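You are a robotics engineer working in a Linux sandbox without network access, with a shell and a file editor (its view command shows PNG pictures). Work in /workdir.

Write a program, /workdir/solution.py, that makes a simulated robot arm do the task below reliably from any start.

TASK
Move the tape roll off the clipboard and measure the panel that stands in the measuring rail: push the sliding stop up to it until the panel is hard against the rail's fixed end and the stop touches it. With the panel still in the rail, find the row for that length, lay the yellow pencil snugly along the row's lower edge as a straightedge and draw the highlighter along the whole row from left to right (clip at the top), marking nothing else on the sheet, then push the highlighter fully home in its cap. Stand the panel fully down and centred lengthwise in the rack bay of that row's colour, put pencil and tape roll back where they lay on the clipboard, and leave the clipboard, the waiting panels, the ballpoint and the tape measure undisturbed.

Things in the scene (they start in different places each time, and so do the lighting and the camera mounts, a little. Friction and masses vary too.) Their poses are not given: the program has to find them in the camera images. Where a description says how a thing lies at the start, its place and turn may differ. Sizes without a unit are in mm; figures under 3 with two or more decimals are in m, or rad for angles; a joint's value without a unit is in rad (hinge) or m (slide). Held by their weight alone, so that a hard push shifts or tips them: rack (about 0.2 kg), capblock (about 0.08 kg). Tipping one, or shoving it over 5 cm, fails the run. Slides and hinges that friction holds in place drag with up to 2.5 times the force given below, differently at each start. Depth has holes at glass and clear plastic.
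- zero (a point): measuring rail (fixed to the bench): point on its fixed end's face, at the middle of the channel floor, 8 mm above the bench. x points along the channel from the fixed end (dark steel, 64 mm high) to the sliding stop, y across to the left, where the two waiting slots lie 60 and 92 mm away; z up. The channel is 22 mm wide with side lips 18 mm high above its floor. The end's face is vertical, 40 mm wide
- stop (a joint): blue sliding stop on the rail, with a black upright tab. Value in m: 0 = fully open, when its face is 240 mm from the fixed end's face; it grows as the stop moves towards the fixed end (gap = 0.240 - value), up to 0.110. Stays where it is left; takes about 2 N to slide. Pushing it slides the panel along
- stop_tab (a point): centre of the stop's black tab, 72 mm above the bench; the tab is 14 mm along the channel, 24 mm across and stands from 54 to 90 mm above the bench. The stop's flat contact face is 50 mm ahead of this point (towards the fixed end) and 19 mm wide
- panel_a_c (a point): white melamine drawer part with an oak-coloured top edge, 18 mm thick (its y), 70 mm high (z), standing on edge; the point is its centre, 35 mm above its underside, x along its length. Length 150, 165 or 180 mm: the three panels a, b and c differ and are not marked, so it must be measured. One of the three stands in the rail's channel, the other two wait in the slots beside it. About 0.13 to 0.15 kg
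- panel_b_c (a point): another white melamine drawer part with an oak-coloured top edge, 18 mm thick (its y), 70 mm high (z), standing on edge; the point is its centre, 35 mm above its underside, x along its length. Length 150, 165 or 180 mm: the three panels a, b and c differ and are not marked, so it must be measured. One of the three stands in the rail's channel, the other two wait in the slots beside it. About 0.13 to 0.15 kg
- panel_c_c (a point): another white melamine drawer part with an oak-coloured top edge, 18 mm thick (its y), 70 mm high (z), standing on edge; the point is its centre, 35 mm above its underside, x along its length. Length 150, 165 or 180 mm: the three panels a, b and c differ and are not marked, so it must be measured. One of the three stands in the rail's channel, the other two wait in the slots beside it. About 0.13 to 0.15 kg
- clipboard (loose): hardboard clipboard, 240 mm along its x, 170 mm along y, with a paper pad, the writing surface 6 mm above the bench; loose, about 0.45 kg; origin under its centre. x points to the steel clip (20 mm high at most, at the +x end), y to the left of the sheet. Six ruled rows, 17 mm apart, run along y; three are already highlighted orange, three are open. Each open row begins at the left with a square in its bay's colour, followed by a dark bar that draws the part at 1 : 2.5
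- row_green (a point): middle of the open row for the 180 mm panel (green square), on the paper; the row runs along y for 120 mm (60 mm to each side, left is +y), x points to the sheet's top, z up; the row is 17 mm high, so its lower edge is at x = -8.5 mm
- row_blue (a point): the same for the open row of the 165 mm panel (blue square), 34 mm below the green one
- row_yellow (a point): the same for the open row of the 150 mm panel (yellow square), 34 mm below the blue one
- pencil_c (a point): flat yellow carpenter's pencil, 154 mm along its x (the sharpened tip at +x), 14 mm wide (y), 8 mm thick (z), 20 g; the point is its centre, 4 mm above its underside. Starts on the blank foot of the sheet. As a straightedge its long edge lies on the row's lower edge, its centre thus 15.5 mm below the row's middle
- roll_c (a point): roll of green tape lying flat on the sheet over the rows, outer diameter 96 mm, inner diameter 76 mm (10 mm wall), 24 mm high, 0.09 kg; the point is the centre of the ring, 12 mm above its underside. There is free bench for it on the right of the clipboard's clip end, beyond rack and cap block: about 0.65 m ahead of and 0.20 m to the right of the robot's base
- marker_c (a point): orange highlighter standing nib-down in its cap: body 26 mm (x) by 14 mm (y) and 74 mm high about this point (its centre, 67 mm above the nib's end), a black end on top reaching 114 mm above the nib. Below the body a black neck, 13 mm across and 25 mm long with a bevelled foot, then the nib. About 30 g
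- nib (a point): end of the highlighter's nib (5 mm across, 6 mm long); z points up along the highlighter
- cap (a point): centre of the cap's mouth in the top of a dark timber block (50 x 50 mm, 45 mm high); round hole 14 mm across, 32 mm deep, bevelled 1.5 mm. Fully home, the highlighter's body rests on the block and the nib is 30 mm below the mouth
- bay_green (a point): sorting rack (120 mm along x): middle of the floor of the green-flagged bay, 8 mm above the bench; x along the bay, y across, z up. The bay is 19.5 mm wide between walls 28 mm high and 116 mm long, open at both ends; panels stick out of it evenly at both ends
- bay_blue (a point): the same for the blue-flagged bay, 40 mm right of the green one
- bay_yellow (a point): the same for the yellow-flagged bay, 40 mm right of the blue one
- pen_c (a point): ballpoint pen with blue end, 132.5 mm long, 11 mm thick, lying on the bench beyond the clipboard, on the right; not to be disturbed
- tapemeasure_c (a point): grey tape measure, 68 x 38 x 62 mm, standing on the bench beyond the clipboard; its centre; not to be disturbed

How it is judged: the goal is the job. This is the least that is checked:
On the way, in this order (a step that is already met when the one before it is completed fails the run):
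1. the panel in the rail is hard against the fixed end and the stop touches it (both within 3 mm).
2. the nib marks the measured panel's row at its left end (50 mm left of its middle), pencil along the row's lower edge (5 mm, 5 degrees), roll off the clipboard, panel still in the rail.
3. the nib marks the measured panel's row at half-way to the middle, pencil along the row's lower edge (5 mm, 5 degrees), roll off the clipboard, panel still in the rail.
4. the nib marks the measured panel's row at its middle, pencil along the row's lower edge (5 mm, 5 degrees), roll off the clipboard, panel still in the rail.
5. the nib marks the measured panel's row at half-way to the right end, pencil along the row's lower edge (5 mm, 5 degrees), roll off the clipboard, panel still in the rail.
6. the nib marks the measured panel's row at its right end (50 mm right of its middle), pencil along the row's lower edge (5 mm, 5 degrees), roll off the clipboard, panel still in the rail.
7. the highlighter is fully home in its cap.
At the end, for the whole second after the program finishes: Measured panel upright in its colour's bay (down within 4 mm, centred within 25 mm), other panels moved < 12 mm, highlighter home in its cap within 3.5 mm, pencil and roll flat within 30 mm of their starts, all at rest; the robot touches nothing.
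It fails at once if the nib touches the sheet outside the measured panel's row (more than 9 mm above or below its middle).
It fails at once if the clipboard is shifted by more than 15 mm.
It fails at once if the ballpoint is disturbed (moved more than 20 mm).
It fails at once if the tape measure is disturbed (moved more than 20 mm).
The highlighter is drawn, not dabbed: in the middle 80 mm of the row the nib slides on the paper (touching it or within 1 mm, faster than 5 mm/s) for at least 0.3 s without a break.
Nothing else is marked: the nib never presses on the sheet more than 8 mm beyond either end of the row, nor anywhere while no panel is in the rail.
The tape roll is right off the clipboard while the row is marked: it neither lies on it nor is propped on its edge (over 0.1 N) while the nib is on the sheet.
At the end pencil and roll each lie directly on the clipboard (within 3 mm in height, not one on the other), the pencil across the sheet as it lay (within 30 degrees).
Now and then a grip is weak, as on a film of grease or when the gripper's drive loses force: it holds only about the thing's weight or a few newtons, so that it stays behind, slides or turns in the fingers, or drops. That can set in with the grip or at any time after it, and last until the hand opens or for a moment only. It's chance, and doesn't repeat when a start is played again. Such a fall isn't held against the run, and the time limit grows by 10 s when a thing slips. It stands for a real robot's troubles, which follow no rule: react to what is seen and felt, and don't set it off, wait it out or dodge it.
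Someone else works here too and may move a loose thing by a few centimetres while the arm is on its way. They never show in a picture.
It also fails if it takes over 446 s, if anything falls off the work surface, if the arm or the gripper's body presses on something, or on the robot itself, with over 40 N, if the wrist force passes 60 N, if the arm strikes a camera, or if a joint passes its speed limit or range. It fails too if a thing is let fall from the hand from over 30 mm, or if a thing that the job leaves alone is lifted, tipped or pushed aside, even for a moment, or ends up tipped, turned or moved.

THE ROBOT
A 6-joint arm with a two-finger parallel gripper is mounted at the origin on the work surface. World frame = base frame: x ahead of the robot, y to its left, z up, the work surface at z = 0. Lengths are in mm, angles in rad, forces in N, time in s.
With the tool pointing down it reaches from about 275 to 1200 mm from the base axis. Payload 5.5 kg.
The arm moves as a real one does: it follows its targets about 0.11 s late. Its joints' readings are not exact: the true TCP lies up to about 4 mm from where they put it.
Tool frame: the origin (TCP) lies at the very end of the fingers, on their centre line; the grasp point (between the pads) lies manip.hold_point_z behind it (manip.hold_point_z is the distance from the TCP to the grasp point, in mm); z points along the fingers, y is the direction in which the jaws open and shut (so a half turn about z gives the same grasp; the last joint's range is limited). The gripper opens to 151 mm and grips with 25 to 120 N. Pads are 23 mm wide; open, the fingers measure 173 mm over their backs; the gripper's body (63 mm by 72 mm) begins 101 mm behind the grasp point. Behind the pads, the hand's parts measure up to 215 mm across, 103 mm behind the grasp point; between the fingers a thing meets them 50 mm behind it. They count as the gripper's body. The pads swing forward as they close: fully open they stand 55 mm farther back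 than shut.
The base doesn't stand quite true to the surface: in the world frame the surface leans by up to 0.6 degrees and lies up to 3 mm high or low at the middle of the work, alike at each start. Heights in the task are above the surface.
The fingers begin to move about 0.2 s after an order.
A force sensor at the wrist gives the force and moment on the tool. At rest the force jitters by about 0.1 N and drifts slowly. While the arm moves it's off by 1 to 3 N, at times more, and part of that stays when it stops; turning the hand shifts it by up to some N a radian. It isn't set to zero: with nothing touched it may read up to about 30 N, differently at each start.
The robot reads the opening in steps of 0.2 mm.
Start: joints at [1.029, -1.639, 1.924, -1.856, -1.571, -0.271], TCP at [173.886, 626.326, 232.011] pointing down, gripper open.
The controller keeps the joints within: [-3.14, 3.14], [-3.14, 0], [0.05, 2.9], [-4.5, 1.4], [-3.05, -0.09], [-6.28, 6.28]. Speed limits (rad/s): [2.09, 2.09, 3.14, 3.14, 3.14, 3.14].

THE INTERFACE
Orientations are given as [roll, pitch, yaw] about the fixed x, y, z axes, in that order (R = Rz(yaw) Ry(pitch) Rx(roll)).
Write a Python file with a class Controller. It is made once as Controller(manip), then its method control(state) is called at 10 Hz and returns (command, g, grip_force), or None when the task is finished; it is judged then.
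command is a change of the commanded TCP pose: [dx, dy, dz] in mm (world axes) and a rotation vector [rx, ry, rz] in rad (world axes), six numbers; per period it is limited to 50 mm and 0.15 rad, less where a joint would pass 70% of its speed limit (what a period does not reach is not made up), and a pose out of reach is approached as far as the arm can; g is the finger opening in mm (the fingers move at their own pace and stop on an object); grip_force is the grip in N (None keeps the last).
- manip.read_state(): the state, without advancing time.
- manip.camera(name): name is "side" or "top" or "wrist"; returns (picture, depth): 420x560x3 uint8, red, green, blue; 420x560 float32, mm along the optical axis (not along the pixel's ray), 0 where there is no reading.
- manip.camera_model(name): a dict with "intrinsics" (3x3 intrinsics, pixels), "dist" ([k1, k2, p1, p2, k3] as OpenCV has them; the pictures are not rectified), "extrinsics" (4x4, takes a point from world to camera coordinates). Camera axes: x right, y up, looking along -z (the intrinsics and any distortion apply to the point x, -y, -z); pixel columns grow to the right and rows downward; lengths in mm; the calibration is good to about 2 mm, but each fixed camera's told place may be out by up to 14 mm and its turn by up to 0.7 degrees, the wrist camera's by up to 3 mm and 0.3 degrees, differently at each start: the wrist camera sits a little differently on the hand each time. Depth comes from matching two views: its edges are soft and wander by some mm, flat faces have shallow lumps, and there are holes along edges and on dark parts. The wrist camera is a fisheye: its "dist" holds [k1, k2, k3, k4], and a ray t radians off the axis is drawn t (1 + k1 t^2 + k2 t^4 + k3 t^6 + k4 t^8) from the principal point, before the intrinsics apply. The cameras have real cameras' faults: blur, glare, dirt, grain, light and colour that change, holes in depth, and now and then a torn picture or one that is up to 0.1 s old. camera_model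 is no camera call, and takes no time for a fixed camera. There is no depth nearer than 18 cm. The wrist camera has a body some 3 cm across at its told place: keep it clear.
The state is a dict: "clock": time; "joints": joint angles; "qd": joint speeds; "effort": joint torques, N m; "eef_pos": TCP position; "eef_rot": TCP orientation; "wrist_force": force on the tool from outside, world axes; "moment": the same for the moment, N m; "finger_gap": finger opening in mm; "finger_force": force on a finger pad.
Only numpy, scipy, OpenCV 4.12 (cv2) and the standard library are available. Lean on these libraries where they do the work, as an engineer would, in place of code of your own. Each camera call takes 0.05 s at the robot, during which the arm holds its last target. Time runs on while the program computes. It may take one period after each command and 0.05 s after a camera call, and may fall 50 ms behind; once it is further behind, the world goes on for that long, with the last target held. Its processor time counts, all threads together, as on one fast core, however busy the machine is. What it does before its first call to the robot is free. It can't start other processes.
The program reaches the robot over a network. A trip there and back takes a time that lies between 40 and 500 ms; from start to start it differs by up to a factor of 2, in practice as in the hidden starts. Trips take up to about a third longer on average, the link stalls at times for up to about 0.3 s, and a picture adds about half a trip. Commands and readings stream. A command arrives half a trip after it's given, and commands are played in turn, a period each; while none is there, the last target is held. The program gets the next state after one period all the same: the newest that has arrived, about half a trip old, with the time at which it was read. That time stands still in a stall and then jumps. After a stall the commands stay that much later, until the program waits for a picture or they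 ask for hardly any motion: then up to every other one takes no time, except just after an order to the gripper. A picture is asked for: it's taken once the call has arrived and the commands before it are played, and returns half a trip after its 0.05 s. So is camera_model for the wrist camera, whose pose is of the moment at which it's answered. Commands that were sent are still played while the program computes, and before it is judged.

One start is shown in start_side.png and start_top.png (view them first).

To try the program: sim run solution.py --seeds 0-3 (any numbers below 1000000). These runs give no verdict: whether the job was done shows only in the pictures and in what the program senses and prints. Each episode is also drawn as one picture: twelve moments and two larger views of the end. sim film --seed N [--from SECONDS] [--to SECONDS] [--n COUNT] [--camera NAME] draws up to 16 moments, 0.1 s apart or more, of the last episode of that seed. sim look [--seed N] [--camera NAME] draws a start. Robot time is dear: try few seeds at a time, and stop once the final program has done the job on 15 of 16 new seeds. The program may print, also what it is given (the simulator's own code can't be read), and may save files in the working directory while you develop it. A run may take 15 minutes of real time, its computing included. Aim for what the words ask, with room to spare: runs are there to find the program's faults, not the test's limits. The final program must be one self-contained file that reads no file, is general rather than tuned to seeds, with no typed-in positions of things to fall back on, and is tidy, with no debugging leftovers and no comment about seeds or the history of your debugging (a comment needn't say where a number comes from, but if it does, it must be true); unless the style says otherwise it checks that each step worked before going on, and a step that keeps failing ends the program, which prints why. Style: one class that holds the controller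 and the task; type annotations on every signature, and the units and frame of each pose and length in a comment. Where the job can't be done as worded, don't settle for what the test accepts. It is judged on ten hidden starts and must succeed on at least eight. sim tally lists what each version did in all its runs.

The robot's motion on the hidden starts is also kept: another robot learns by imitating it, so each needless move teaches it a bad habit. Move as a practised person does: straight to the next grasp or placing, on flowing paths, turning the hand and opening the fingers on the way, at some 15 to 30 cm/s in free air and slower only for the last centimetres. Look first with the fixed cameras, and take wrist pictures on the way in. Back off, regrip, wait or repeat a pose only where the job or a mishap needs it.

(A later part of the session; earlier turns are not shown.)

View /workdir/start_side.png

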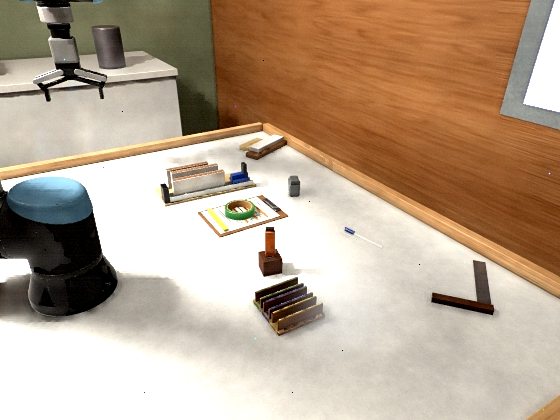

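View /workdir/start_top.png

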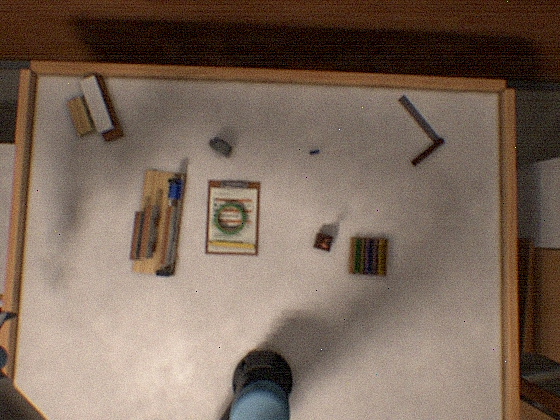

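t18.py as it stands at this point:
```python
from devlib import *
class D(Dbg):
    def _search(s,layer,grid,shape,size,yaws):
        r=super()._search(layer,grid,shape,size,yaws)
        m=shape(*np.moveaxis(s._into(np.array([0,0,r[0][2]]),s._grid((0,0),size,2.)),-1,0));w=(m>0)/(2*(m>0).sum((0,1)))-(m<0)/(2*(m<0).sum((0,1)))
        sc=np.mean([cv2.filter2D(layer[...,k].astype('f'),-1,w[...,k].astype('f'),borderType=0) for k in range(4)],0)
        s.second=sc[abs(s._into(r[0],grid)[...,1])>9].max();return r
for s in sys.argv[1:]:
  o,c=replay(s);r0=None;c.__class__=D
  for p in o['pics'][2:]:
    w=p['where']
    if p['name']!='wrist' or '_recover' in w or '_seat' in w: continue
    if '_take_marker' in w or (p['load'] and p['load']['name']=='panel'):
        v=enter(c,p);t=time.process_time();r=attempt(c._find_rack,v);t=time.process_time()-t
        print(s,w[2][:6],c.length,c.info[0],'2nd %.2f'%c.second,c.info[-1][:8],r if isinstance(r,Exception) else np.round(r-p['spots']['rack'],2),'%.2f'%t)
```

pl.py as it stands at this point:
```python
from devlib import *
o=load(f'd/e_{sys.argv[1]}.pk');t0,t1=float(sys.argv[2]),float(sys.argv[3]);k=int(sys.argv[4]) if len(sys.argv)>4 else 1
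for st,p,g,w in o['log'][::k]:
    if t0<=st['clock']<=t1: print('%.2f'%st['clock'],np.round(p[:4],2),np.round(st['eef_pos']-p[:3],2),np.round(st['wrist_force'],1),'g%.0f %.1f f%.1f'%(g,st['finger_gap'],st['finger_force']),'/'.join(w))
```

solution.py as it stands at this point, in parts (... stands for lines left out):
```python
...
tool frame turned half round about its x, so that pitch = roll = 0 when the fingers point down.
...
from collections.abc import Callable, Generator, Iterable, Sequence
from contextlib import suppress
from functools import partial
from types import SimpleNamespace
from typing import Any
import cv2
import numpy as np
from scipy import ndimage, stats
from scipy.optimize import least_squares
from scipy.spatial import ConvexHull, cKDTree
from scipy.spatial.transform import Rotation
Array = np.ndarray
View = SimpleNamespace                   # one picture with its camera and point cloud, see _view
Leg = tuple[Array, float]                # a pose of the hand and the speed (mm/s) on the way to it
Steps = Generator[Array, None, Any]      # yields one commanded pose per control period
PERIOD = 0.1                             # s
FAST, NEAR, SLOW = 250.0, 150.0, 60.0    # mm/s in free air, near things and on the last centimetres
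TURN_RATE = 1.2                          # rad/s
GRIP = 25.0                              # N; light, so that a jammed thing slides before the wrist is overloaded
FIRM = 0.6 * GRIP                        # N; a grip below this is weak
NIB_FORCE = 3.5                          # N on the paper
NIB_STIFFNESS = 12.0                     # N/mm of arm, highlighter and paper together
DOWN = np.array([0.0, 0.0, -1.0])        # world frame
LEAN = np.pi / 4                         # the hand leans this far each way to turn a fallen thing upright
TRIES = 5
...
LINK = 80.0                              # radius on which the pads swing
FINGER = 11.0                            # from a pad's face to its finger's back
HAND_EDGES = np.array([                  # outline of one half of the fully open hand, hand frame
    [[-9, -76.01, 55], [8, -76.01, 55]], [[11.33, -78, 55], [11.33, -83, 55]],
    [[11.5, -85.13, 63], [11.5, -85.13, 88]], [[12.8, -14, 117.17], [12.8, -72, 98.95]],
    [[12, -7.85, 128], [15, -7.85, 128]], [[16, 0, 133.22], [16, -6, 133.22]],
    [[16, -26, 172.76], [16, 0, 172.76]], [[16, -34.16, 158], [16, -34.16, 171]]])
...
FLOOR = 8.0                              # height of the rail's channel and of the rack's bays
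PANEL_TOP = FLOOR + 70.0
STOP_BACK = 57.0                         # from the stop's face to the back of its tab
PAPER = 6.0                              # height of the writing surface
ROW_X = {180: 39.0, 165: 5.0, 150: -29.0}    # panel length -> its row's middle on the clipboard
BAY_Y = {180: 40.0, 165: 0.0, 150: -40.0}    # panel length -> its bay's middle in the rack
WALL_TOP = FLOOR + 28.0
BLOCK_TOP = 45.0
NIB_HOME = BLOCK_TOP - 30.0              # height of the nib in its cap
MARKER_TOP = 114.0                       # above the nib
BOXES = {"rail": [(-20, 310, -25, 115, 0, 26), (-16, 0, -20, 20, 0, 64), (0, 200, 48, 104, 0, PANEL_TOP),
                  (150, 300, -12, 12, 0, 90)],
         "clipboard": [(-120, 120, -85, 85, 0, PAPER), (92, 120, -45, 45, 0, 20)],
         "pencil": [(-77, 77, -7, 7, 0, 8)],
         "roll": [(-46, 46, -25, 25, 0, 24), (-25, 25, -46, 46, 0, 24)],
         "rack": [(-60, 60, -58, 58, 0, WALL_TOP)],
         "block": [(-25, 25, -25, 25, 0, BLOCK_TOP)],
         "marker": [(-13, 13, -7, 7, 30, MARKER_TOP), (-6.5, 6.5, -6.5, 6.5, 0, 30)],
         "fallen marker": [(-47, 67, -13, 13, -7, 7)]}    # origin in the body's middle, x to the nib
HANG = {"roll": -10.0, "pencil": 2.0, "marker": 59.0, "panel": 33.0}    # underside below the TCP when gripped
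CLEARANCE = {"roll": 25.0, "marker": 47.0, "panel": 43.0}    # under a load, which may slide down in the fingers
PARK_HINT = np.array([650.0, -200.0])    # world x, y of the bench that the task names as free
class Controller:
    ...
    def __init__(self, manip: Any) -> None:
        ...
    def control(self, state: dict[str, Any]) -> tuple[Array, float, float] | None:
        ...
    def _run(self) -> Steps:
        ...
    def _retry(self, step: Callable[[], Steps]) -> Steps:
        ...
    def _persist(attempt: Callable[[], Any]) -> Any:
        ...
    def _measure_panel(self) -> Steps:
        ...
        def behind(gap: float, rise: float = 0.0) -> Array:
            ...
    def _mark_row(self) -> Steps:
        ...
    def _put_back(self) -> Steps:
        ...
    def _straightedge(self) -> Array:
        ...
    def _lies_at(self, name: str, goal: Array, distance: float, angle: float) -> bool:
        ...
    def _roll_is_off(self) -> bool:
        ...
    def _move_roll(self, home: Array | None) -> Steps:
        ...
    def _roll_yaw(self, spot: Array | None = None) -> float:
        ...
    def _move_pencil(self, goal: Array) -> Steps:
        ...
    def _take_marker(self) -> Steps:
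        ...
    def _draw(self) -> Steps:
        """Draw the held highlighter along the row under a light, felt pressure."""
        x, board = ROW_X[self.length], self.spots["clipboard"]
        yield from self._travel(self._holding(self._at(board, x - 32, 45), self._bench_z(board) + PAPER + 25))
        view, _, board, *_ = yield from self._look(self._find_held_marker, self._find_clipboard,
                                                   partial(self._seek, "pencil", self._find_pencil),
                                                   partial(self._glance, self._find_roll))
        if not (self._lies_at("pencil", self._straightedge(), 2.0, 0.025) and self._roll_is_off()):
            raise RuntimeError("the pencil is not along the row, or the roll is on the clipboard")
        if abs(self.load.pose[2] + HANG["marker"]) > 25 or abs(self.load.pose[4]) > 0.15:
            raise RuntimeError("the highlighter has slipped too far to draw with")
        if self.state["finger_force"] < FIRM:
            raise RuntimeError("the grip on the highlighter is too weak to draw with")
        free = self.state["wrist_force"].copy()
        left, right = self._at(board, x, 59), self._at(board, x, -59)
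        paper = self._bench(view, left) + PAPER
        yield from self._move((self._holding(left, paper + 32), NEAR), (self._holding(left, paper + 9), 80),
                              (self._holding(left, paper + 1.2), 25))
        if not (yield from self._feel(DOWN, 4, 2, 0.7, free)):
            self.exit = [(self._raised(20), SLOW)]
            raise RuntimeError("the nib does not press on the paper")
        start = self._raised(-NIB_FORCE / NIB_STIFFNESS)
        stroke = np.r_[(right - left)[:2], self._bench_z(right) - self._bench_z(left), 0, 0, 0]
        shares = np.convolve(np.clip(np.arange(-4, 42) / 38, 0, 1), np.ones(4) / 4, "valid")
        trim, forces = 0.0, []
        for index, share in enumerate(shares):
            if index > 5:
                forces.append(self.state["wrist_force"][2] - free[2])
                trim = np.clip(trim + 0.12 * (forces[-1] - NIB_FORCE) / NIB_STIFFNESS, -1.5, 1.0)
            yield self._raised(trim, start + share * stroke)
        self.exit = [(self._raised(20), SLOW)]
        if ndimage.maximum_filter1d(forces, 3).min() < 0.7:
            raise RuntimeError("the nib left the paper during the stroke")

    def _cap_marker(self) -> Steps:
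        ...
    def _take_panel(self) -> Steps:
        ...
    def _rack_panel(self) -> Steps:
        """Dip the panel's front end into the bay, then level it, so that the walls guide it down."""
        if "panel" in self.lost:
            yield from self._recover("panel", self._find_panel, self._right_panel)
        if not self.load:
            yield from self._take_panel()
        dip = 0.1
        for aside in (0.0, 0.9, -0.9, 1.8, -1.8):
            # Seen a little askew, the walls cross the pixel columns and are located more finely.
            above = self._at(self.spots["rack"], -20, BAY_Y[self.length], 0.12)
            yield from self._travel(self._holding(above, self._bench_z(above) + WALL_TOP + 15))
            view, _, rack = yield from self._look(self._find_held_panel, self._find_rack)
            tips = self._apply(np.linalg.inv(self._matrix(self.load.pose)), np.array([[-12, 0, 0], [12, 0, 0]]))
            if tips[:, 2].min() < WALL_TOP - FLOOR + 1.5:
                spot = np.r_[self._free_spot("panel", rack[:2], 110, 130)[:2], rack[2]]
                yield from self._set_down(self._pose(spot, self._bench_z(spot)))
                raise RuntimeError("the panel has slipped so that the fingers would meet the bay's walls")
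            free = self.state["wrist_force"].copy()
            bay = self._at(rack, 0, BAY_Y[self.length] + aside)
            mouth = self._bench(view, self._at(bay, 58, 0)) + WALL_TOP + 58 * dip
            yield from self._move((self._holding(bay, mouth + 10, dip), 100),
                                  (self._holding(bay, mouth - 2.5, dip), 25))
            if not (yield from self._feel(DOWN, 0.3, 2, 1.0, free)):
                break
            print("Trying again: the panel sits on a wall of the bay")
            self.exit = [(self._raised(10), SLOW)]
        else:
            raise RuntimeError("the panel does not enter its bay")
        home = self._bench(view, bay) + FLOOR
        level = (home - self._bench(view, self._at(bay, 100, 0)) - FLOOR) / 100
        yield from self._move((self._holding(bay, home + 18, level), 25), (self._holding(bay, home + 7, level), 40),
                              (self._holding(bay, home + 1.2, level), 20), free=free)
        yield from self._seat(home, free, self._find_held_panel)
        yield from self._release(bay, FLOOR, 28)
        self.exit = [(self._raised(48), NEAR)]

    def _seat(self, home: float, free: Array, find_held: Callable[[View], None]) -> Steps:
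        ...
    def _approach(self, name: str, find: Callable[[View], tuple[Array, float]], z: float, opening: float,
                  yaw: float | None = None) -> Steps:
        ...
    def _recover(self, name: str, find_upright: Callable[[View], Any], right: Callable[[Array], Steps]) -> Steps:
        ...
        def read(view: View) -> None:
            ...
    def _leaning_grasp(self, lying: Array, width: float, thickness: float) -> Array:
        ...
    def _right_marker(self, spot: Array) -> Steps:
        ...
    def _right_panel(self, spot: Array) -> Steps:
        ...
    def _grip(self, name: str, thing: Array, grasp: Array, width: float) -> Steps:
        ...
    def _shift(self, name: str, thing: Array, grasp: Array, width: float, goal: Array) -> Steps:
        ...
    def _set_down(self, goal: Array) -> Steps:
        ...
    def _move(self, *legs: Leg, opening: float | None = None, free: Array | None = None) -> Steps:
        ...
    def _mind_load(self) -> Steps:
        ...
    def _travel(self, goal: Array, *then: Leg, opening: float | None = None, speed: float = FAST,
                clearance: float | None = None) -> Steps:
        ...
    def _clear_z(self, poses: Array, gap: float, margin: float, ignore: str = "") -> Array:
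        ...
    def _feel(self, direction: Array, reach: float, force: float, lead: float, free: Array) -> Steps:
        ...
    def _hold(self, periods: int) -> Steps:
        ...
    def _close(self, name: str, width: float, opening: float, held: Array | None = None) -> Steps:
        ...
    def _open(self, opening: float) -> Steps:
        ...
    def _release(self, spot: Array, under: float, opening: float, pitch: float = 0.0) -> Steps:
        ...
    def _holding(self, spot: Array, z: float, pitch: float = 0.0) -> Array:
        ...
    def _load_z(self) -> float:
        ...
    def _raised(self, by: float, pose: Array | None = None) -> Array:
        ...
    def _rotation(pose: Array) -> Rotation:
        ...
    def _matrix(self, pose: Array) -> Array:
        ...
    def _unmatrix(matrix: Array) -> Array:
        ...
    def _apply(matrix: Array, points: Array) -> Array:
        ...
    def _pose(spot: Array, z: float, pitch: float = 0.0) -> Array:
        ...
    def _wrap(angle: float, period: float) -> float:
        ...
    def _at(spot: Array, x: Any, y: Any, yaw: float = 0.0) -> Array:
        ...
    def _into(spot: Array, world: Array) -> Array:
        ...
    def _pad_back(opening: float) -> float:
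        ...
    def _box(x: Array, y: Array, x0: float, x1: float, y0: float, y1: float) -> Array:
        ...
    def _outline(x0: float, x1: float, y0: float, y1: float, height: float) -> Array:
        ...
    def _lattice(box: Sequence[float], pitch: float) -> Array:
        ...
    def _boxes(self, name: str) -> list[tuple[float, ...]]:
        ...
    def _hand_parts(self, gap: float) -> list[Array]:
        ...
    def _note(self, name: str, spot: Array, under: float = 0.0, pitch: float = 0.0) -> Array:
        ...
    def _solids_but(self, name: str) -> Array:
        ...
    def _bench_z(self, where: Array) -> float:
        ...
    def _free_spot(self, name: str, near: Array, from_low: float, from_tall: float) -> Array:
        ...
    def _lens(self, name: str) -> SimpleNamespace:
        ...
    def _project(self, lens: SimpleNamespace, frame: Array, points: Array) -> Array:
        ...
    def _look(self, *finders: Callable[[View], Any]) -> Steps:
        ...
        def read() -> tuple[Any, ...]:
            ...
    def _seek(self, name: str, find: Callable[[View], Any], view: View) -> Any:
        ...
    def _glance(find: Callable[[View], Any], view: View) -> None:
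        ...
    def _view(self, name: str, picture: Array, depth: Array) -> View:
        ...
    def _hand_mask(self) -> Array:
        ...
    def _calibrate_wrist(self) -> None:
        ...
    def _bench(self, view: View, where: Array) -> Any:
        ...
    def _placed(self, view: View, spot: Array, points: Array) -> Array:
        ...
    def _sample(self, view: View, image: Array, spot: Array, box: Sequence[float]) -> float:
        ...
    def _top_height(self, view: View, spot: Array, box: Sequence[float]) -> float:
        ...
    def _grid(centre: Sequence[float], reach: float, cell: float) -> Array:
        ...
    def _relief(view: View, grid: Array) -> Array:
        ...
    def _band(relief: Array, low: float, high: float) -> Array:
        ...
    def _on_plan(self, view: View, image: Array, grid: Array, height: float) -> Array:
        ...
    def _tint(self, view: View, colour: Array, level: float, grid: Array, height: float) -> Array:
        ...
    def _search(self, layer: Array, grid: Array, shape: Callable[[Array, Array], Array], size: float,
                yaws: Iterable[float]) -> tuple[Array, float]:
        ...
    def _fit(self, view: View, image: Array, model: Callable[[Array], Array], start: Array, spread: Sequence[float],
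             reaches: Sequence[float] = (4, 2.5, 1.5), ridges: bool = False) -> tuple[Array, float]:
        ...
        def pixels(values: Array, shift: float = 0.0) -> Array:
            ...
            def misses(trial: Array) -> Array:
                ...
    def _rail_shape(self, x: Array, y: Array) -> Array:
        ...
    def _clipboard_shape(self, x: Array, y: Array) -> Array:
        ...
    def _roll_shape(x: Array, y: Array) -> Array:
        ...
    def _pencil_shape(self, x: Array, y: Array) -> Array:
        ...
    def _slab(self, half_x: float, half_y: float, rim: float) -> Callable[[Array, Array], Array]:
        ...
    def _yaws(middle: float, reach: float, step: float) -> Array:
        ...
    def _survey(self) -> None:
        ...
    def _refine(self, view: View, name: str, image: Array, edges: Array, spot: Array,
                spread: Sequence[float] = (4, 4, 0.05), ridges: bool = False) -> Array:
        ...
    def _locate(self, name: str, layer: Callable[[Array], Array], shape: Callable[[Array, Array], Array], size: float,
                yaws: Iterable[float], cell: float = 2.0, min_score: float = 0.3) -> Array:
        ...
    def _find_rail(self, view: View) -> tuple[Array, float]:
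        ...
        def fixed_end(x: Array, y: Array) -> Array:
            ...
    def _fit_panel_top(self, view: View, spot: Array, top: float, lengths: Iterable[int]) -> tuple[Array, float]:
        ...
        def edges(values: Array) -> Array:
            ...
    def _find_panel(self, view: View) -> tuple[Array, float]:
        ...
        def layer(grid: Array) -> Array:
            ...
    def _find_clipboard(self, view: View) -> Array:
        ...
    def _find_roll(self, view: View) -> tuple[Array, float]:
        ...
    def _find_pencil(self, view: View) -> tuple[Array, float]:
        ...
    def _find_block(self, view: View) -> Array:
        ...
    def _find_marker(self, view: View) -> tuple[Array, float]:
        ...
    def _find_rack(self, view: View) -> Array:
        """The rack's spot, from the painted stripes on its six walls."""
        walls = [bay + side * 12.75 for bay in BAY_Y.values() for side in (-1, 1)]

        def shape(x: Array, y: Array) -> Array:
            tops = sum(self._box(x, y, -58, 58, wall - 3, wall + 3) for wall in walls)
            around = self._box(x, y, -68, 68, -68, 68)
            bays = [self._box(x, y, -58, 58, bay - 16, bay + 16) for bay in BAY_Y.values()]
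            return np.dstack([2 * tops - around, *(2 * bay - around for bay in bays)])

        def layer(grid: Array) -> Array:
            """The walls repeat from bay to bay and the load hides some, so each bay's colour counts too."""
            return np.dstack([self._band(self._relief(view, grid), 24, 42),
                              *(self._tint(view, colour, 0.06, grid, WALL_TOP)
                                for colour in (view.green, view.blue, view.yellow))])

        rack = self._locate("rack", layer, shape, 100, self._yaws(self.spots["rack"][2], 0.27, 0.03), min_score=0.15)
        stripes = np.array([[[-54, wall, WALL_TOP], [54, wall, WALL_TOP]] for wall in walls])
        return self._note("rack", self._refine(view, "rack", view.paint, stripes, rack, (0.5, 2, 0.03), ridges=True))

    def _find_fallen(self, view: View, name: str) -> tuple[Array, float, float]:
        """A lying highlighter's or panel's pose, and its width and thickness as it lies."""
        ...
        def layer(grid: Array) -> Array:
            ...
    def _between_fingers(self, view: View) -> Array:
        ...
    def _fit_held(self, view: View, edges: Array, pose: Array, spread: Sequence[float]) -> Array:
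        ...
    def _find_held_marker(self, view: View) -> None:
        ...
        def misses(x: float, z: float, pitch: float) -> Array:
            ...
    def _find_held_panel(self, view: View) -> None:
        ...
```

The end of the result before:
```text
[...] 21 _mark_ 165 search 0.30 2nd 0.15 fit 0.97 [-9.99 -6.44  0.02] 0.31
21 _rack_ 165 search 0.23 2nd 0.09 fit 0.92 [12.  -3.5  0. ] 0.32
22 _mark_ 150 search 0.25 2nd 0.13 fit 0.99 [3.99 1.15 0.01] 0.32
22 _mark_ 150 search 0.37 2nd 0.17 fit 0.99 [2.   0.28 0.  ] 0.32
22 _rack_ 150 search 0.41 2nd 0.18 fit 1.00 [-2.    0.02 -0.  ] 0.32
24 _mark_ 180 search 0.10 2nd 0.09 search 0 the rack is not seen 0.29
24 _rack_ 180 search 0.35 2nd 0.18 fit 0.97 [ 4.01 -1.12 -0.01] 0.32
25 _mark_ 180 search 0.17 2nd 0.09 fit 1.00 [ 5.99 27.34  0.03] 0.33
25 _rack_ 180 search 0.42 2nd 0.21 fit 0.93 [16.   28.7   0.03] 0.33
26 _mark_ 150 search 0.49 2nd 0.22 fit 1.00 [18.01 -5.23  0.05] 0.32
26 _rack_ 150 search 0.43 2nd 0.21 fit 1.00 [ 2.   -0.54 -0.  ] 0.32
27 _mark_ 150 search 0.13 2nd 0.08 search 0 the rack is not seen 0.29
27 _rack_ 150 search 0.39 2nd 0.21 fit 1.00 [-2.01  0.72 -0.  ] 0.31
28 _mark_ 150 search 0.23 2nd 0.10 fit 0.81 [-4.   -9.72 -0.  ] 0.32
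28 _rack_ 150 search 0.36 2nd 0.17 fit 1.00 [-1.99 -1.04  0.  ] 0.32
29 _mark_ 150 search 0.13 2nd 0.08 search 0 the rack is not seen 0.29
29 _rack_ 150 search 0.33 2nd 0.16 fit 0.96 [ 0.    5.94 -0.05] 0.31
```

```bash
cd /workdir && python3 - <<'E'
exec(open('ed.py').read())
rep("*(self._tint(view, colour, 0.06, grid, WALL_TOP)\n","*(2 * self._tint(view, colour, 0.05, grid, WALL_TOP).clip(0)\n")
done()
E
python3 t18.py 0 1 2 3 5 6 7 8 9 20 21 22 24 25 26 27 28 29
```

```text
0 _mark_ 165 search 0.44 2nd 0.21 fit 1.00 [-6.01 -0.93  0.09] 0.31
0 _rack_ 165 search 0.44 2nd 0.21 fit 1.00 [-2.   -1.46  0.  ] 0.31
1 _mark_ 150 search 0.14 2nd 0.11 search 0 the rack is not seen 0.29
1 _rack_ 150 search 0.41 2nd 0.20 fit 1.00 [-1.99  0.41 -0.  ] 0.32
2 _mark_ 180 search 0.12 2nd 0.11 search 0 the rack is not seen 0.28
2 _rack_ 180 search 0.48 2nd 0.23 fit 1.00 [18.01 -8.93  0.  ] 0.32
2 _rack_ 180 search 0.44 2nd 0.22 fit 1.00 [ 2.01 -1.06 -0.01] 0.32
3 _mark_ 180 search 0.62 2nd 0.24 fit 1.00 [-16.    29.76  -0.02] 0.28
3 _rack_ 180 search 0.39 2nd 0.20 fit 1.00 [-2.   -1.76 -0.  ] 0.28
5 _mark_ 180 search 0.15 2nd 0.10 search 0 the rack is not seen 0.28
5 _rack_ 180 search 0.35 2nd 0.17 fit 1.00 [ 2.01 -0.94  0.  ] 0.31
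5 _rack_ 180 search 0.34 2nd 0.16 fit 1.00 [ 4.01 -0.64  0.01] 0.31
5 _rack_ 180 search 0.34 2nd 0.17 fit 0.98 [ 2.01 -0.84 -0.  ] 0.31
6 _mark_ 180 search 0.44 2nd 0.22 fit 1.00 [-1.99  7.06 -0.07] 0.31
6 _rack_ 180 search 0.34 2nd 0.19 fit 0.99 [ 2.   -1.26 -0.  ] 0.32
7 _mark_ 165 search 0.06 2nd 0.05 search 0 the rack is not seen 0.28
7 _rack_ 165 search 0.44 2nd 0.22 fit 1.00 [-2.    3.98  0.01] 0.31
8 _mark_ 150 search 0.53 2nd 0.25 fit 1.00 [ 4.   20.55 -0.05] 0.32
8 _mark_ 150 search 0.51 2nd 0.25 fit 1.00 [-2.    0.21  0.  ] 0.32
8 _rack_ 150 search 0.39 2nd 0.20 fit 1.00 [-0.    0.94 -0.  ] 0.32
9 _mark_ 150 search 0.17 2nd 0.10 fit 0.96 [-34.01 -17.24   0.02] 0.31
9 _mark_ 150 search 0.19 2nd 0.09 fit 0.99 [-0.01 -0.84 -0.  ] 0.31
9 _mark_ 150 search 0.18 2nd 0.09 fit 0.98 [-0.01 -0.81 -0.  ] 0.33
9 _rack_ 150 search 0.37 2nd 0.17 fit 1.00 [ 2.01 -0.91 -0.  ] 0.35
9 _rack_ 150 search 0.35 2nd 0.16 fit 1.00 [-1.99 -0.96  0.01] 0.33
9 _rack_ 150 search 0.35 2nd 0.17 fit 1.00 [ 2.01 -0.9  -0.  ] 0.32
9 _rack_ 150 search 0.36 2nd 0.17 fit 1.00 [ 2.01 -0.52  0.  ] 0.32
9 _rack_ 150 search 0.35 2nd 0.17 fit 1.00 [ 2.01 -0.94 -0.  ] 0.32
20 _mark_ 165 search 0.36 2nd 0.17 fit 0.86 [-18.    25.41   0.02] 0.32
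20 _rack_ 165 search 0.42 2nd 0.21 fit 1.00 [-0.    0.52 -0.  ] 0.31
21 _mark_ 165 search 0.29 2nd 0.13 fit 0.98 [-11.99  -6.14   0.02] 0.35
21 _rack_ 165 search 0.20 2nd 0.07 fit 0.99 [ 2.   -1.95  0.  ] 0.35
22 _mark_ 150 search 0.22 2nd 0.11 fit 0.97 [5.99 1.44 0.01] 0.34
22 _mark_ 150 search 0.35 2nd 0.17 fit 0.95 [5.99 0.82 0.  ] 0.34
22 _rack_ 150 search 0.38 2nd 0.17 fit 0.95 [ 6.01  1.06 -0.  ] 0.35
24 _mark_ 180 search 0.10 2nd 0.09 search 0 the rack is not seen 0.32
24 _rack_ 180 search 0.33 2nd 0.17 fit 0.97 [ 4.01 -1.12 -0.01] 0.35
25 _mark_ 180 search 0.14 2nd 0.06 search 0 the rack is not seen 0.32
25 _rack_ 180 search 0.40 2nd 0.20 fit 0.94 [14.   28.47  0.03] 0.36
26 _mark_ 150 search 0.46 2nd 0.22 fit 1.00 [16.01 -4.95  0.05] 0.35
26 _rack_ 150 search 0.39 2nd 0.20 fit 1.00 [ 2.   -0.54 -0.  ] 0.35
27 _mark_ 150 search 0.12 2nd 0.11 search 0 the rack is not seen 0.30
27 _rack_ 150 search 0.36 2nd 0.20 fit 1.00 [-2.01  0.72 -0.  ] 0.33
28 _mark_ 150 search 0.20 2nd 0.10 fit 0.81 [-0.01 -8.99 -0.01] 0.33
28 _rack_ 150 search 0.33 2nd 0.17 fit 1.00 [-1.99 -1.04  0.  ] 0.33
29 _mark_ 150 search 0.12 2nd 0.05 search 0 the rack is not seen 0.29
29 _rack_ 150 search 0.30 2nd 0.15 fit 0.95 [ 2.    5.83 -0.05] 0.32
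```

```bash
cd /workdir && python3 - <<'E'
exec(open('ed.py').read())
rep("min_score=0.15","min_score=0.13")
rep('''            if not (yield from self._feel(DOWN, 0.3, 2, 1.0, free)):
                break
''','''            # While the force shows whether it has entered, see whether it has slid in the fingers since.
            yield from self._look(self._find_held_panel)
            yield from self._hold(2)
            if self.state["wrist_force"][2] - free[2] < 2:
                break
''')
rep("(self._holding(bay, mouth - 2.5, dip), 25))","(self._holding(bay, mouth - 3.5, dip), 25))")
rep('''            yield self._raised(trim, start + share * stroke)
''','''                if forces[-1] > 4 * NIB_FORCE:
                    break
            yield self._raised(trim, start + share * stroke)
''')
rep('''        if ndimage.maximum_filter1d(forces, 3).min() < 0.7:
            raise RuntimeError("the nib left the paper during the stroke")''','''        if ndimage.maximum_filter1d(forces, 3).min() < 0.7 or forces[-1] > 4 * NIB_FORCE:
            raise RuntimeError("the nib did not keep a light pressure on the paper during the stroke")''')
done()
E
sed -n '/def _rack_panel/,/def _approach/p' solution.py; sed -n '/def _find_held_panel/,$p' solution.py; python3 pl.py 28 62 67 1 | cut -c1-130; python3 pl.py 26 52 56 1 | cut -c1-130
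```

```text
    def _rack_panel(self) -> Steps:
        """Dip the panel's front end into the bay, then level it, so that the walls guide it down."""
        if "panel" in self.lost:
            yield from self._recover("panel", self._find_panel, self._right_panel)
        if not self.load:
            yield from self._take_panel()
        dip = 0.1
        for aside in (0.0, 0.9, -0.9, 1.8, -1.8):
            # Seen a little askew, the walls cross the pixel columns and are located more finely.
            above = self._at(self.spots["rack"], -20, BAY_Y[self.length], 0.12)
            yield from self._travel(self._holding(above, self._bench_z(above) + WALL_TOP + 15))
            view, _, rack = yield from self._look(self._find_held_panel, self._find_rack)
            tips = self._apply(np.linalg.inv(self._matrix(self.load.pose)), np.array([[-12, 0, 0], [12, 0, 0]]))
            if tips[:, 2].min() < WALL_TOP - FLOOR + 1.5:
                spot = np.r_[self._free_spot("panel", rack[:2], 110, 130)[:2], rack[2]]
                yield from self._set_down(self._pose(spot, self._bench_z(spot)))
                raise RuntimeError("the panel has slipped so that the fingers would meet the bay's walls")
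            free = self.state["wrist_force"].copy()
            bay = self._at(rack, 0, BAY_Y[self.length] + aside)
            mouth = self._bench(view, self._at(bay, 58, 0)) + WALL_TOP + 58 * dip
            yield from self._move((self._holding(bay, mouth + 10, dip), 100),
                                  (self._holding(bay, mouth - 3.5, dip), 25))
            # While the force shows whether it has entered, see whether it has slid in the fingers since.
            yield from self._look(self._find_held_panel)
            yield from self._hold(2)
            if self.state["wrist_force"][2] - free[2] < 2:
                break
            print("Trying again: the panel sits on a wall of the bay")
            self.exit = [(self._raised(10), SLOW)]
        else:
            raise RuntimeError("the panel does not enter its bay")
        home = self._bench(view, bay) + FLOOR
        level = (home - self._bench(view, self._at(bay, 100, 0)) - FLOOR) / 100
        yield from self._move((self._holding(bay, home + 18, level), 25), (self._holding(bay, home + 7, level), 40),
                              (self._holding(bay, home + 1.2, level), 20), free=free)
        yield from self._seat(home, free, self._find_held_panel)
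        yield from self._release(bay, FLOOR, 28)
        self.exit = [(self._raised(48), NEAR)]

    def _seat(self, home: float, free: Array, find_held: Callable[[View], None]) -> Steps:
        """Press the held thing down until it rests with its underside at world z = `home`."""
        felt = yield from self._feel(DOWN, 4, 5, 0.7, free)
        if not felt or abs(self._load_z() - home) > 2:
            yield from self._look(find_held)
            # Too high means not seated; a little too low, that it has slid up between weak fingers.
            if not -8 < self._load_z() - home < 2.5:
                self.exit = [(self._raised(40), SLOW)]
                raise RuntimeError(f"the {self.load.name} is not fully down")

    def _approach(self, name: str, find: Callable[[View], tuple[Array, float]], z: float, opening: float,
    def _find_held_panel(self, view: View) -> None:
        """Bring the panel's pose in the hand up to date, from its top."""
        points = self._between_fingers(view)
        points = points[(points[:, 0] < 60) & (points[:, 1] > -20)]
        if len(points) < 50:
            raise RuntimeError("the panel is not seen between the fingers")
        slope, top = stats.siegelslopes(*points[::max(len(points) // 150, 1)].T[::-1])
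        pitch, half = -np.arctan(slope), self.length / 2
        pose = np.array([-70 * np.sin(pitch), 0, top - 70 * np.cos(pitch), 0, pitch, 0])
        front_end = np.array([[[half, -7, 70], [half, 7, 70]]])
        self.load.pose = self._fit_held(view, front_end, pose, (4, 1e-3, 1e-3, 1e-5, 1e-5, 1e-5))
62.04 [ 375.91 -490.    112.64    0.29] [-0.5  24.23 10.44] [-5.   0.5  4. ] g8 17.2 f24.8 _retry/_rack_panel/_move
63.06 [ 379.12 -489.51  108.84    0.28] [-4.34 -0.52  4.95] [-4.8  2.   5.6] g8 17.2 f24.8 _retry/_rack_panel/_move
63.16 [ 384.47 -488.71  102.5     0.25] [-9.69 -1.31 11.28] [-4.6  2.3  5.6] g8 17.2 f24.8 _retry/_rack_panel/_move
63.26 [ 390.55 -487.79   95.17    0.22] [-15.76  -2.27  18.63] [-4.8  2.1  5.7] g8 17.2 f24.8 _retry/_rack_panel/_move
63.36 [ 395.22 -487.09   88.96    0.2 ] [-20.44  -2.93  24.83] [-4.7  2.1  5.7] g8 17.2 f24.8 _retry/_rack_panel/_move
63.46 [ 397.74 -486.71   84.45    0.18] [-22.99  -3.33  29.32] [-4.6  2.   5.7] g8 17.2 f24.8 _retry/_rack_panel/_move
63.56 [ 398.47 -486.6    81.38    0.18] [-23.38  -3.44  32.08] [-5.   1.7  5.7] g8 17.2 f24.8 _retry/_rack_panel/_move
63.66 [ 398.47 -486.6    78.88    0.18] [-22.09  -3.33  33.1 ] [-5.6  1.7  6. ] g8 17.2 f24.8 _retry/_rack_panel/_move
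63.76 [ 398.47 -486.6    76.51    0.18] [-18.88  -2.92  31.64] [-6.2  1.6  4.9] g8 17.2 f24.8 _retry/_rack_panel/_move
63.86 [ 398.47 -486.6    74.69    0.18] [-13.9   -2.12  27.46] [-5.1  2.   5.3] g8 17.2 f24.8 _retry/_rack_panel/_move
63.96 [ 398.47 -486.6    73.71    0.18] [-8.29 -1.14 21.55] [-3.6  2.   5.2] g8 17.2 f24.8 _retry/_rack_panel/_move
64.06 [ 398.47 -486.6    73.43    0.18] [-3.82 -0.36 15.72] [-3.3  1.9  4.7] g8 17.2 f24.8 _retry/_rack_panel/_move
64.16 [ 398.47 -486.6    73.43    0.18] [-1.17  0.08 11.2 ] [-4.   2.   4.6] g8 17.2 f24.8 _retry/_rack_panel/_feel
64.26 [ 398.47 -486.6    73.43    0.18] [-0.24  0.19  7.93] [-4.6  2.2  5.5] g8 17.2 f24.8 _retry/_rack_panel/_feel
64.36 [ 398.47 -486.6    73.43    0.18] [-0.04  0.15  5.36] [-4.7  2.5  5.3] g8 17.2 f24.8 _retry/_rack_panel/_feel
64.46 [ 398.47 -486.6    73.43    0.18] [-0.06  0.18  3.06] [-4.6  2.3  5.5] g8 17.2 f24.8 _retry/_rack_panel/_feel
64.56 [ 398.47 -486.6    73.43    0.18] [-0.09  0.14  1.3 ] [-4.7  2.2  5.3] g8 17.2 f24.8 _retry/_rack_panel/_feel
64.66 [ 398.47 -486.6    73.18    0.18] [-0.08  0.16  0.56] [-4.4  2.   5.4] g8 17.2 f24.8 _retry/_rack_panel/_feel
64.76 [ 398.47 -486.6    72.93    0.18] [-0.08  0.15  0.43] [-4.7  2.   5.7] g8 17.2 f24.8 _retry/_rack_panel/_feel
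64.86 [ 398.47 -486.6    72.68    0.18] [-0.06  0.15  0.61] [-4.5  1.8  5.7] g8 17.2 f24.8 _retry/_rack_panel/_feel
64.96 [ 398.47 -486.6    72.43    0.18] [-0.04  0.13  0.9 ] [-4.4  1.9  5.7] g8 17.2 f24.8 _retry/_rack_panel/_feel
65.06 [ 398.47 -486.6    72.33    0.18] [-0.07  0.11  1.  ] [-4.7  2.   5.7] g8 17.2 f24.8 _retry/_rack_panel/_feel
65.16 [ 398.47 -486.6    72.33    0.18] [-0.05  0.1   1.01] [-4.6  2.1  5.7] g8 17.2 f24.8 _retry/_rack_panel/_feel
65.26 [ 398.47 -486.6    72.25    0.18] [-0.06  0.15  1.  ] [-4.4  1.9  5.6] g8 17.2 f24.8 _retry/_rack_panel/_feel
65.36 [ 398.37 -486.62   71.85    0.18] [0.05 0.11 1.22] [-4.4  2.1  5.5] g8 17.2 f24.8 _retry/_rack_panel/_move
65.46 [ 398.04 -486.67   70.64    0.18] [0.37 0.19 2.17] [-4.4  2.1  5.9] g8 17.2 f24.8 _retry/_rack_panel/_move
65.56 [ 397.51 -486.77   68.63    0.18] [0.92 0.27 3.91] [-4.4  2.   5.9] g8 17.2 f24.8 _retry/_rack_panel/_move
65.66 [ 396.86 -486.89   66.22    0.18] [1.56 0.39 6.16] [-4.5  2.1  5.8] g8 17.2 f24.8 _retry/_rack_panel/_move
65.76 [ 396.25 -487.     63.72    0.18] [2.14 0.52 8.49] [-4.5  1.9  6. ] g8 17.2 f24.8 _retry/_rack_panel/_move
65.86 [ 395.79 -487.08   60.86    0.18] [ 2.64  0.62 11.34] [-4.5  2.   5.6] g8 17.2 f24.8 _retry/_rack_panel/_move
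65.96 [ 395.54 -487.13   57.48    0.18] [ 2.83  0.66 14.55] [-4.5  2.1  6. ] g8 17.2 f24.8 _retry/_rack_panel/_move
66.06 [ 395.47 -487.14   53.85    0.18] [ 2.84  0.58 17.74] [-4.2  1.9  5.4] g8 17.2 f24.8 _retry/_rack_panel/_move
66.16 [ 395.47 -487.14   50.57    0.18] [ 2.54  0.54 19.8 ] [-4.1  2.3  5.9] g8 17.2 f24.8 _retry/_rack_panel/_move
66.26 [ 395.47 -487.14   47.96    0.18] [ 2.    0.5  20.44] [-4.4  2.3  5.7] g8 17.2 f24.8 _retry/_rack_panel/_move
66.36 [ 395.47 -487.14   46.05    0.18] [ 1.35  0.34 20.01] [-5.   2.1  5.6] g8 17.2 f24.8 _retry/_rack_panel/_move
66.46 [ 395.47 -487.14   44.84    0.18] [ 0.77  0.24 18.68] [-5.2  2.4  5.7] g8 17.2 f24.8 _retry/_rack_panel/_move
66.56 [ 395.47 -487.14   44.3     0.18] [ 0.28  0.21 16.28] [-5.   1.9  5.1] g8 17.2 f24.8 _retry/_rack_panel/_move
66.66 [ 395.47 -487.14   44.2     0.18] [ 0.03  0.09 13.12] [-4.4  1.9  5.1] g8 17.2 f24.8 _retry/_rack_panel/_move
66.76 [ 395.47 -487.14   44.2     0.18] [-0.07  0.09  9.63] [-4.6  1.9  5.1] g8 17.2 f24.8 _retry/_rack_panel/_seat/_seat/_feel
66.86 [ 395.47 -487.14   44.2     0.18] [-0.09  0.13  6.41] [-4.7  1.9  5.4] g8 17.2 f24.8 _retry/_rack_panel/_seat/_seat/_feel
66.96 [ 395.47 -487.14   44.2     0.18] [-0.1   0.15  3.81] [-4.7  2.1  5.3] g8 17.2 f24.8 _retry/_rack_panel/_seat/_seat/_feel
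52.01 [ 547.26 -281.35  195.1    -0.  ] [-28.23 122.31   4.16] [ 1.7 -2.  -3.5] g8 17.2 f24.8 _retry/_rack_panel/_travel/_move
52.12 [ 551.99 -301.73  182.74   -0.  ] [-26.84 116.54  19.7 ] [ 1.5  0.6 -3.5] g8 17.2 f24.8 _retry/_rack_panel/_travel/_move
52.21 [ 556.54 -321.3   167.87   -0.01] [-26.21 113.84  36.31] [ 1.3 -0.9 -4. ] g8 17.2 f24.8 _retry/_rack_panel/_travel/_move
52.31 [ 561.08 -340.85  152.97   -0.01] [-25.13 109.16  51.69] [ 2.5 -1.1 -3.5] g8 17.2 f24.8 _retry/_rack_panel/_travel/_move
52.42 [ 565.62 -360.4   138.07   -0.01] [-23.7  103.2   63.86] [ 2.6 -1.2 -2.8] g8 17.2 f24.8 _retry/_rack_panel/_travel/_move
52.52 [ 569.64 -377.71  124.88   -0.01] [-22.51  98.36  69.99] [ 2.2 -2.5 -2.3] g8 17.2 f24.8 _retry/_rack_panel/_travel/_move
52.61 [ 572.38 -389.5   115.89   -0.01] [-20.92  91.18  68.45] [ 2.9 -1.7 -2.7] g8 17.2 f24.8 _retry/_rack_panel/_travel/_move
52.71 [ 573.61 -394.78  111.87   -0.01] [-17.65  76.67  58.35] [ 1.  -1.3 -3.6] g8 17.2 f24.8 _retry/_rack_panel/_travel/_move
52.82 [ 573.84 -395.79  111.1    -0.01] [-13.    56.53  43.04] [ 2.4 -0.5 -3.4] g8 17.2 f24.8 _retry/_rack_panel/_travel/_move
52.91 [ 573.84 -395.79  111.1    -0.01] [-8.96 38.93 29.56] [ 2.4 -2.1 -2.4] g8 17.2 f24.8 _retry/_rack_panel/_look/_hold
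53.01 [ 573.84 -395.79  111.1    -0.01] [-5.09 21.83 16.34] [ 2.2 -3.4 -4.1] g8 17.2 f24.8 _retry/_rack_panel/_look/_hold
53.12 [ 573.84 -395.79  111.1    -0.01] [-2.23  8.69  6.1 ] [ 2.4 -2.6 -5. ] g8 17.2 f24.8 _retry/_rack_panel/_look/_hold
53.21 [ 574.97 -395.95  109.88   -0.02] [-2.02  3.    2.91] [ 2.1 -2.1 -4.4] g8 17.2 f24.8 _retry/_rack_panel/_move
53.93 [ 578.34 -396.44  106.22   -0.03] [-4.58  0.69  4.69] [ 2.1 -1.1 -3.7] g8 17.2 f24.8 _retry/_rack_panel/_move
54.02 [ 583.95 -397.26  100.12   -0.06] [-10.22   1.53  10.79] [ 2.2 -1.4 -3.6] g8 17.2 f24.8 _retry/_rack_panel/_move
54.13 [ 590.59 -398.23   92.86   -0.09] [-16.81   2.51  18.06] [ 2.2 -1.3 -3.7] g8 17.2 f24.8 _retry/_rack_panel/_move
54.23 [ 596.01 -399.01   86.48   -0.12] [-21.72   3.19  23.95] [ 1.6 -1.4 -2.8] g8 17.2 f24.8 _retry/_rack_panel/_move
54.33 [ 599.19 -399.48   81.71   -0.13] [-22.91   3.28  26.59] [ 1.7 -1.5 -2.9] g8 17.2 f24.8 _retry/_rack_panel/_move
54.42 [ 600.21 -399.63   78.48   -0.14] [-20.22   2.88  25.76] [ 1.3 -1.7 -2.9] g8 17.2 f24.8 _retry/_rack_panel/_move
54.52 [ 600.21 -399.63   75.98   -0.14] [-14.5    2.07  22.07] [ 1.1 -1.3 -3.5] g8 17.2 f24.8 _retry/_rack_panel/_move
54.62 [ 600.21 -399.63   73.51   -0.14] [-8.52  1.25 17.68] [ 3.1 -0.9 -3.2] g8 17.2 f24.8 _retry/_rack_panel/_move
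54.73 [ 600.21 -399.63   71.5    -0.14] [-3.46  0.58 13.43] [ 3.3 -1.5 -3.7] g8 17.2 f24.8 _retry/_rack_panel/_move
54.83 [ 600.21 -399.63   70.32   -0.14] [-1.16  0.21 10.57] [ 2.7 -1.9 -3.6] g8 17.2 f24.8 _retry/_rack_panel/_move
54.93 [ 600.21 -399.63   69.94   -0.14] [-0.22  0.1   7.52] [ 1.9 -1.5 -3.7] g8 17.2 f24.8 _retry/_rack_panel/_move
55.02 [ 600.21 -399.63   69.94   -0.14] [-0.09  0.09  5.21] [ 1.9 -1.6 -3.5] g8 17.2 f24.8 _retry/_rack_panel/_feel
55.12 [ 600.21 -399.63   69.94   -0.14] [-0.11  0.07  2.91] [ 2.2 -1.6 -3.9] g8 17.2 f24.8 _retry/_rack_panel/_feel
55.23 [ 600.21 -399.63   69.94   -0.14] [-0.12  0.07  1.15] [ 2.3 -1.2 -3.8] g8 17.2 f24.8 _retry/_rack_panel/_feel
55.33 [ 600.21 -399.63   69.69   -0.14] [-0.15  0.07  0.44] [ 2.6 -1.4 -3.6] g8 17.2 f24.8 _retry/_rack_panel/_feel
55.43 [ 600.21 -399.63   69.44   -0.14] [-0.14  0.11  0.32] [ 2.2 -1.4 -3.9] g8 17.2 f24.8 _retry/_rack_panel/_feel
55.52 [ 600.21 -399.63   69.19   -0.14] [-0.1   0.07  0.57] [ 2.1 -1.4 -3.7] g8 17.2 f24.8 _retry/_rack_panel/_feel
55.62 [ 600.21 -399.63   68.94   -0.14] [-0.1   0.04  0.84] [ 2.3 -1.1 -3.9] g8 17.2 f24.8 _retry/_rack_panel/_feel
55.73 [ 600.21 -399.63   68.69   -0.14] [-0.09  0.05  0.96] [ 2.2 -1.5 -3.6] g8 17.2 f24.8 _retry/_rack_panel/_feel
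55.83 [ 600.11 -399.61   68.29   -0.14] [0.   0.05 1.16] [ 2.3 -1.5 -3.7] g8 17.2 f24.8 _retry/_rack_panel/_move
55.93 [ 599.8  -399.57   67.08   -0.14] [0.33 0.03 2.12] [ 2.2 -1.7 -3.6] g8 17.2 f24.8 _retry/_rack_panel/_move
```

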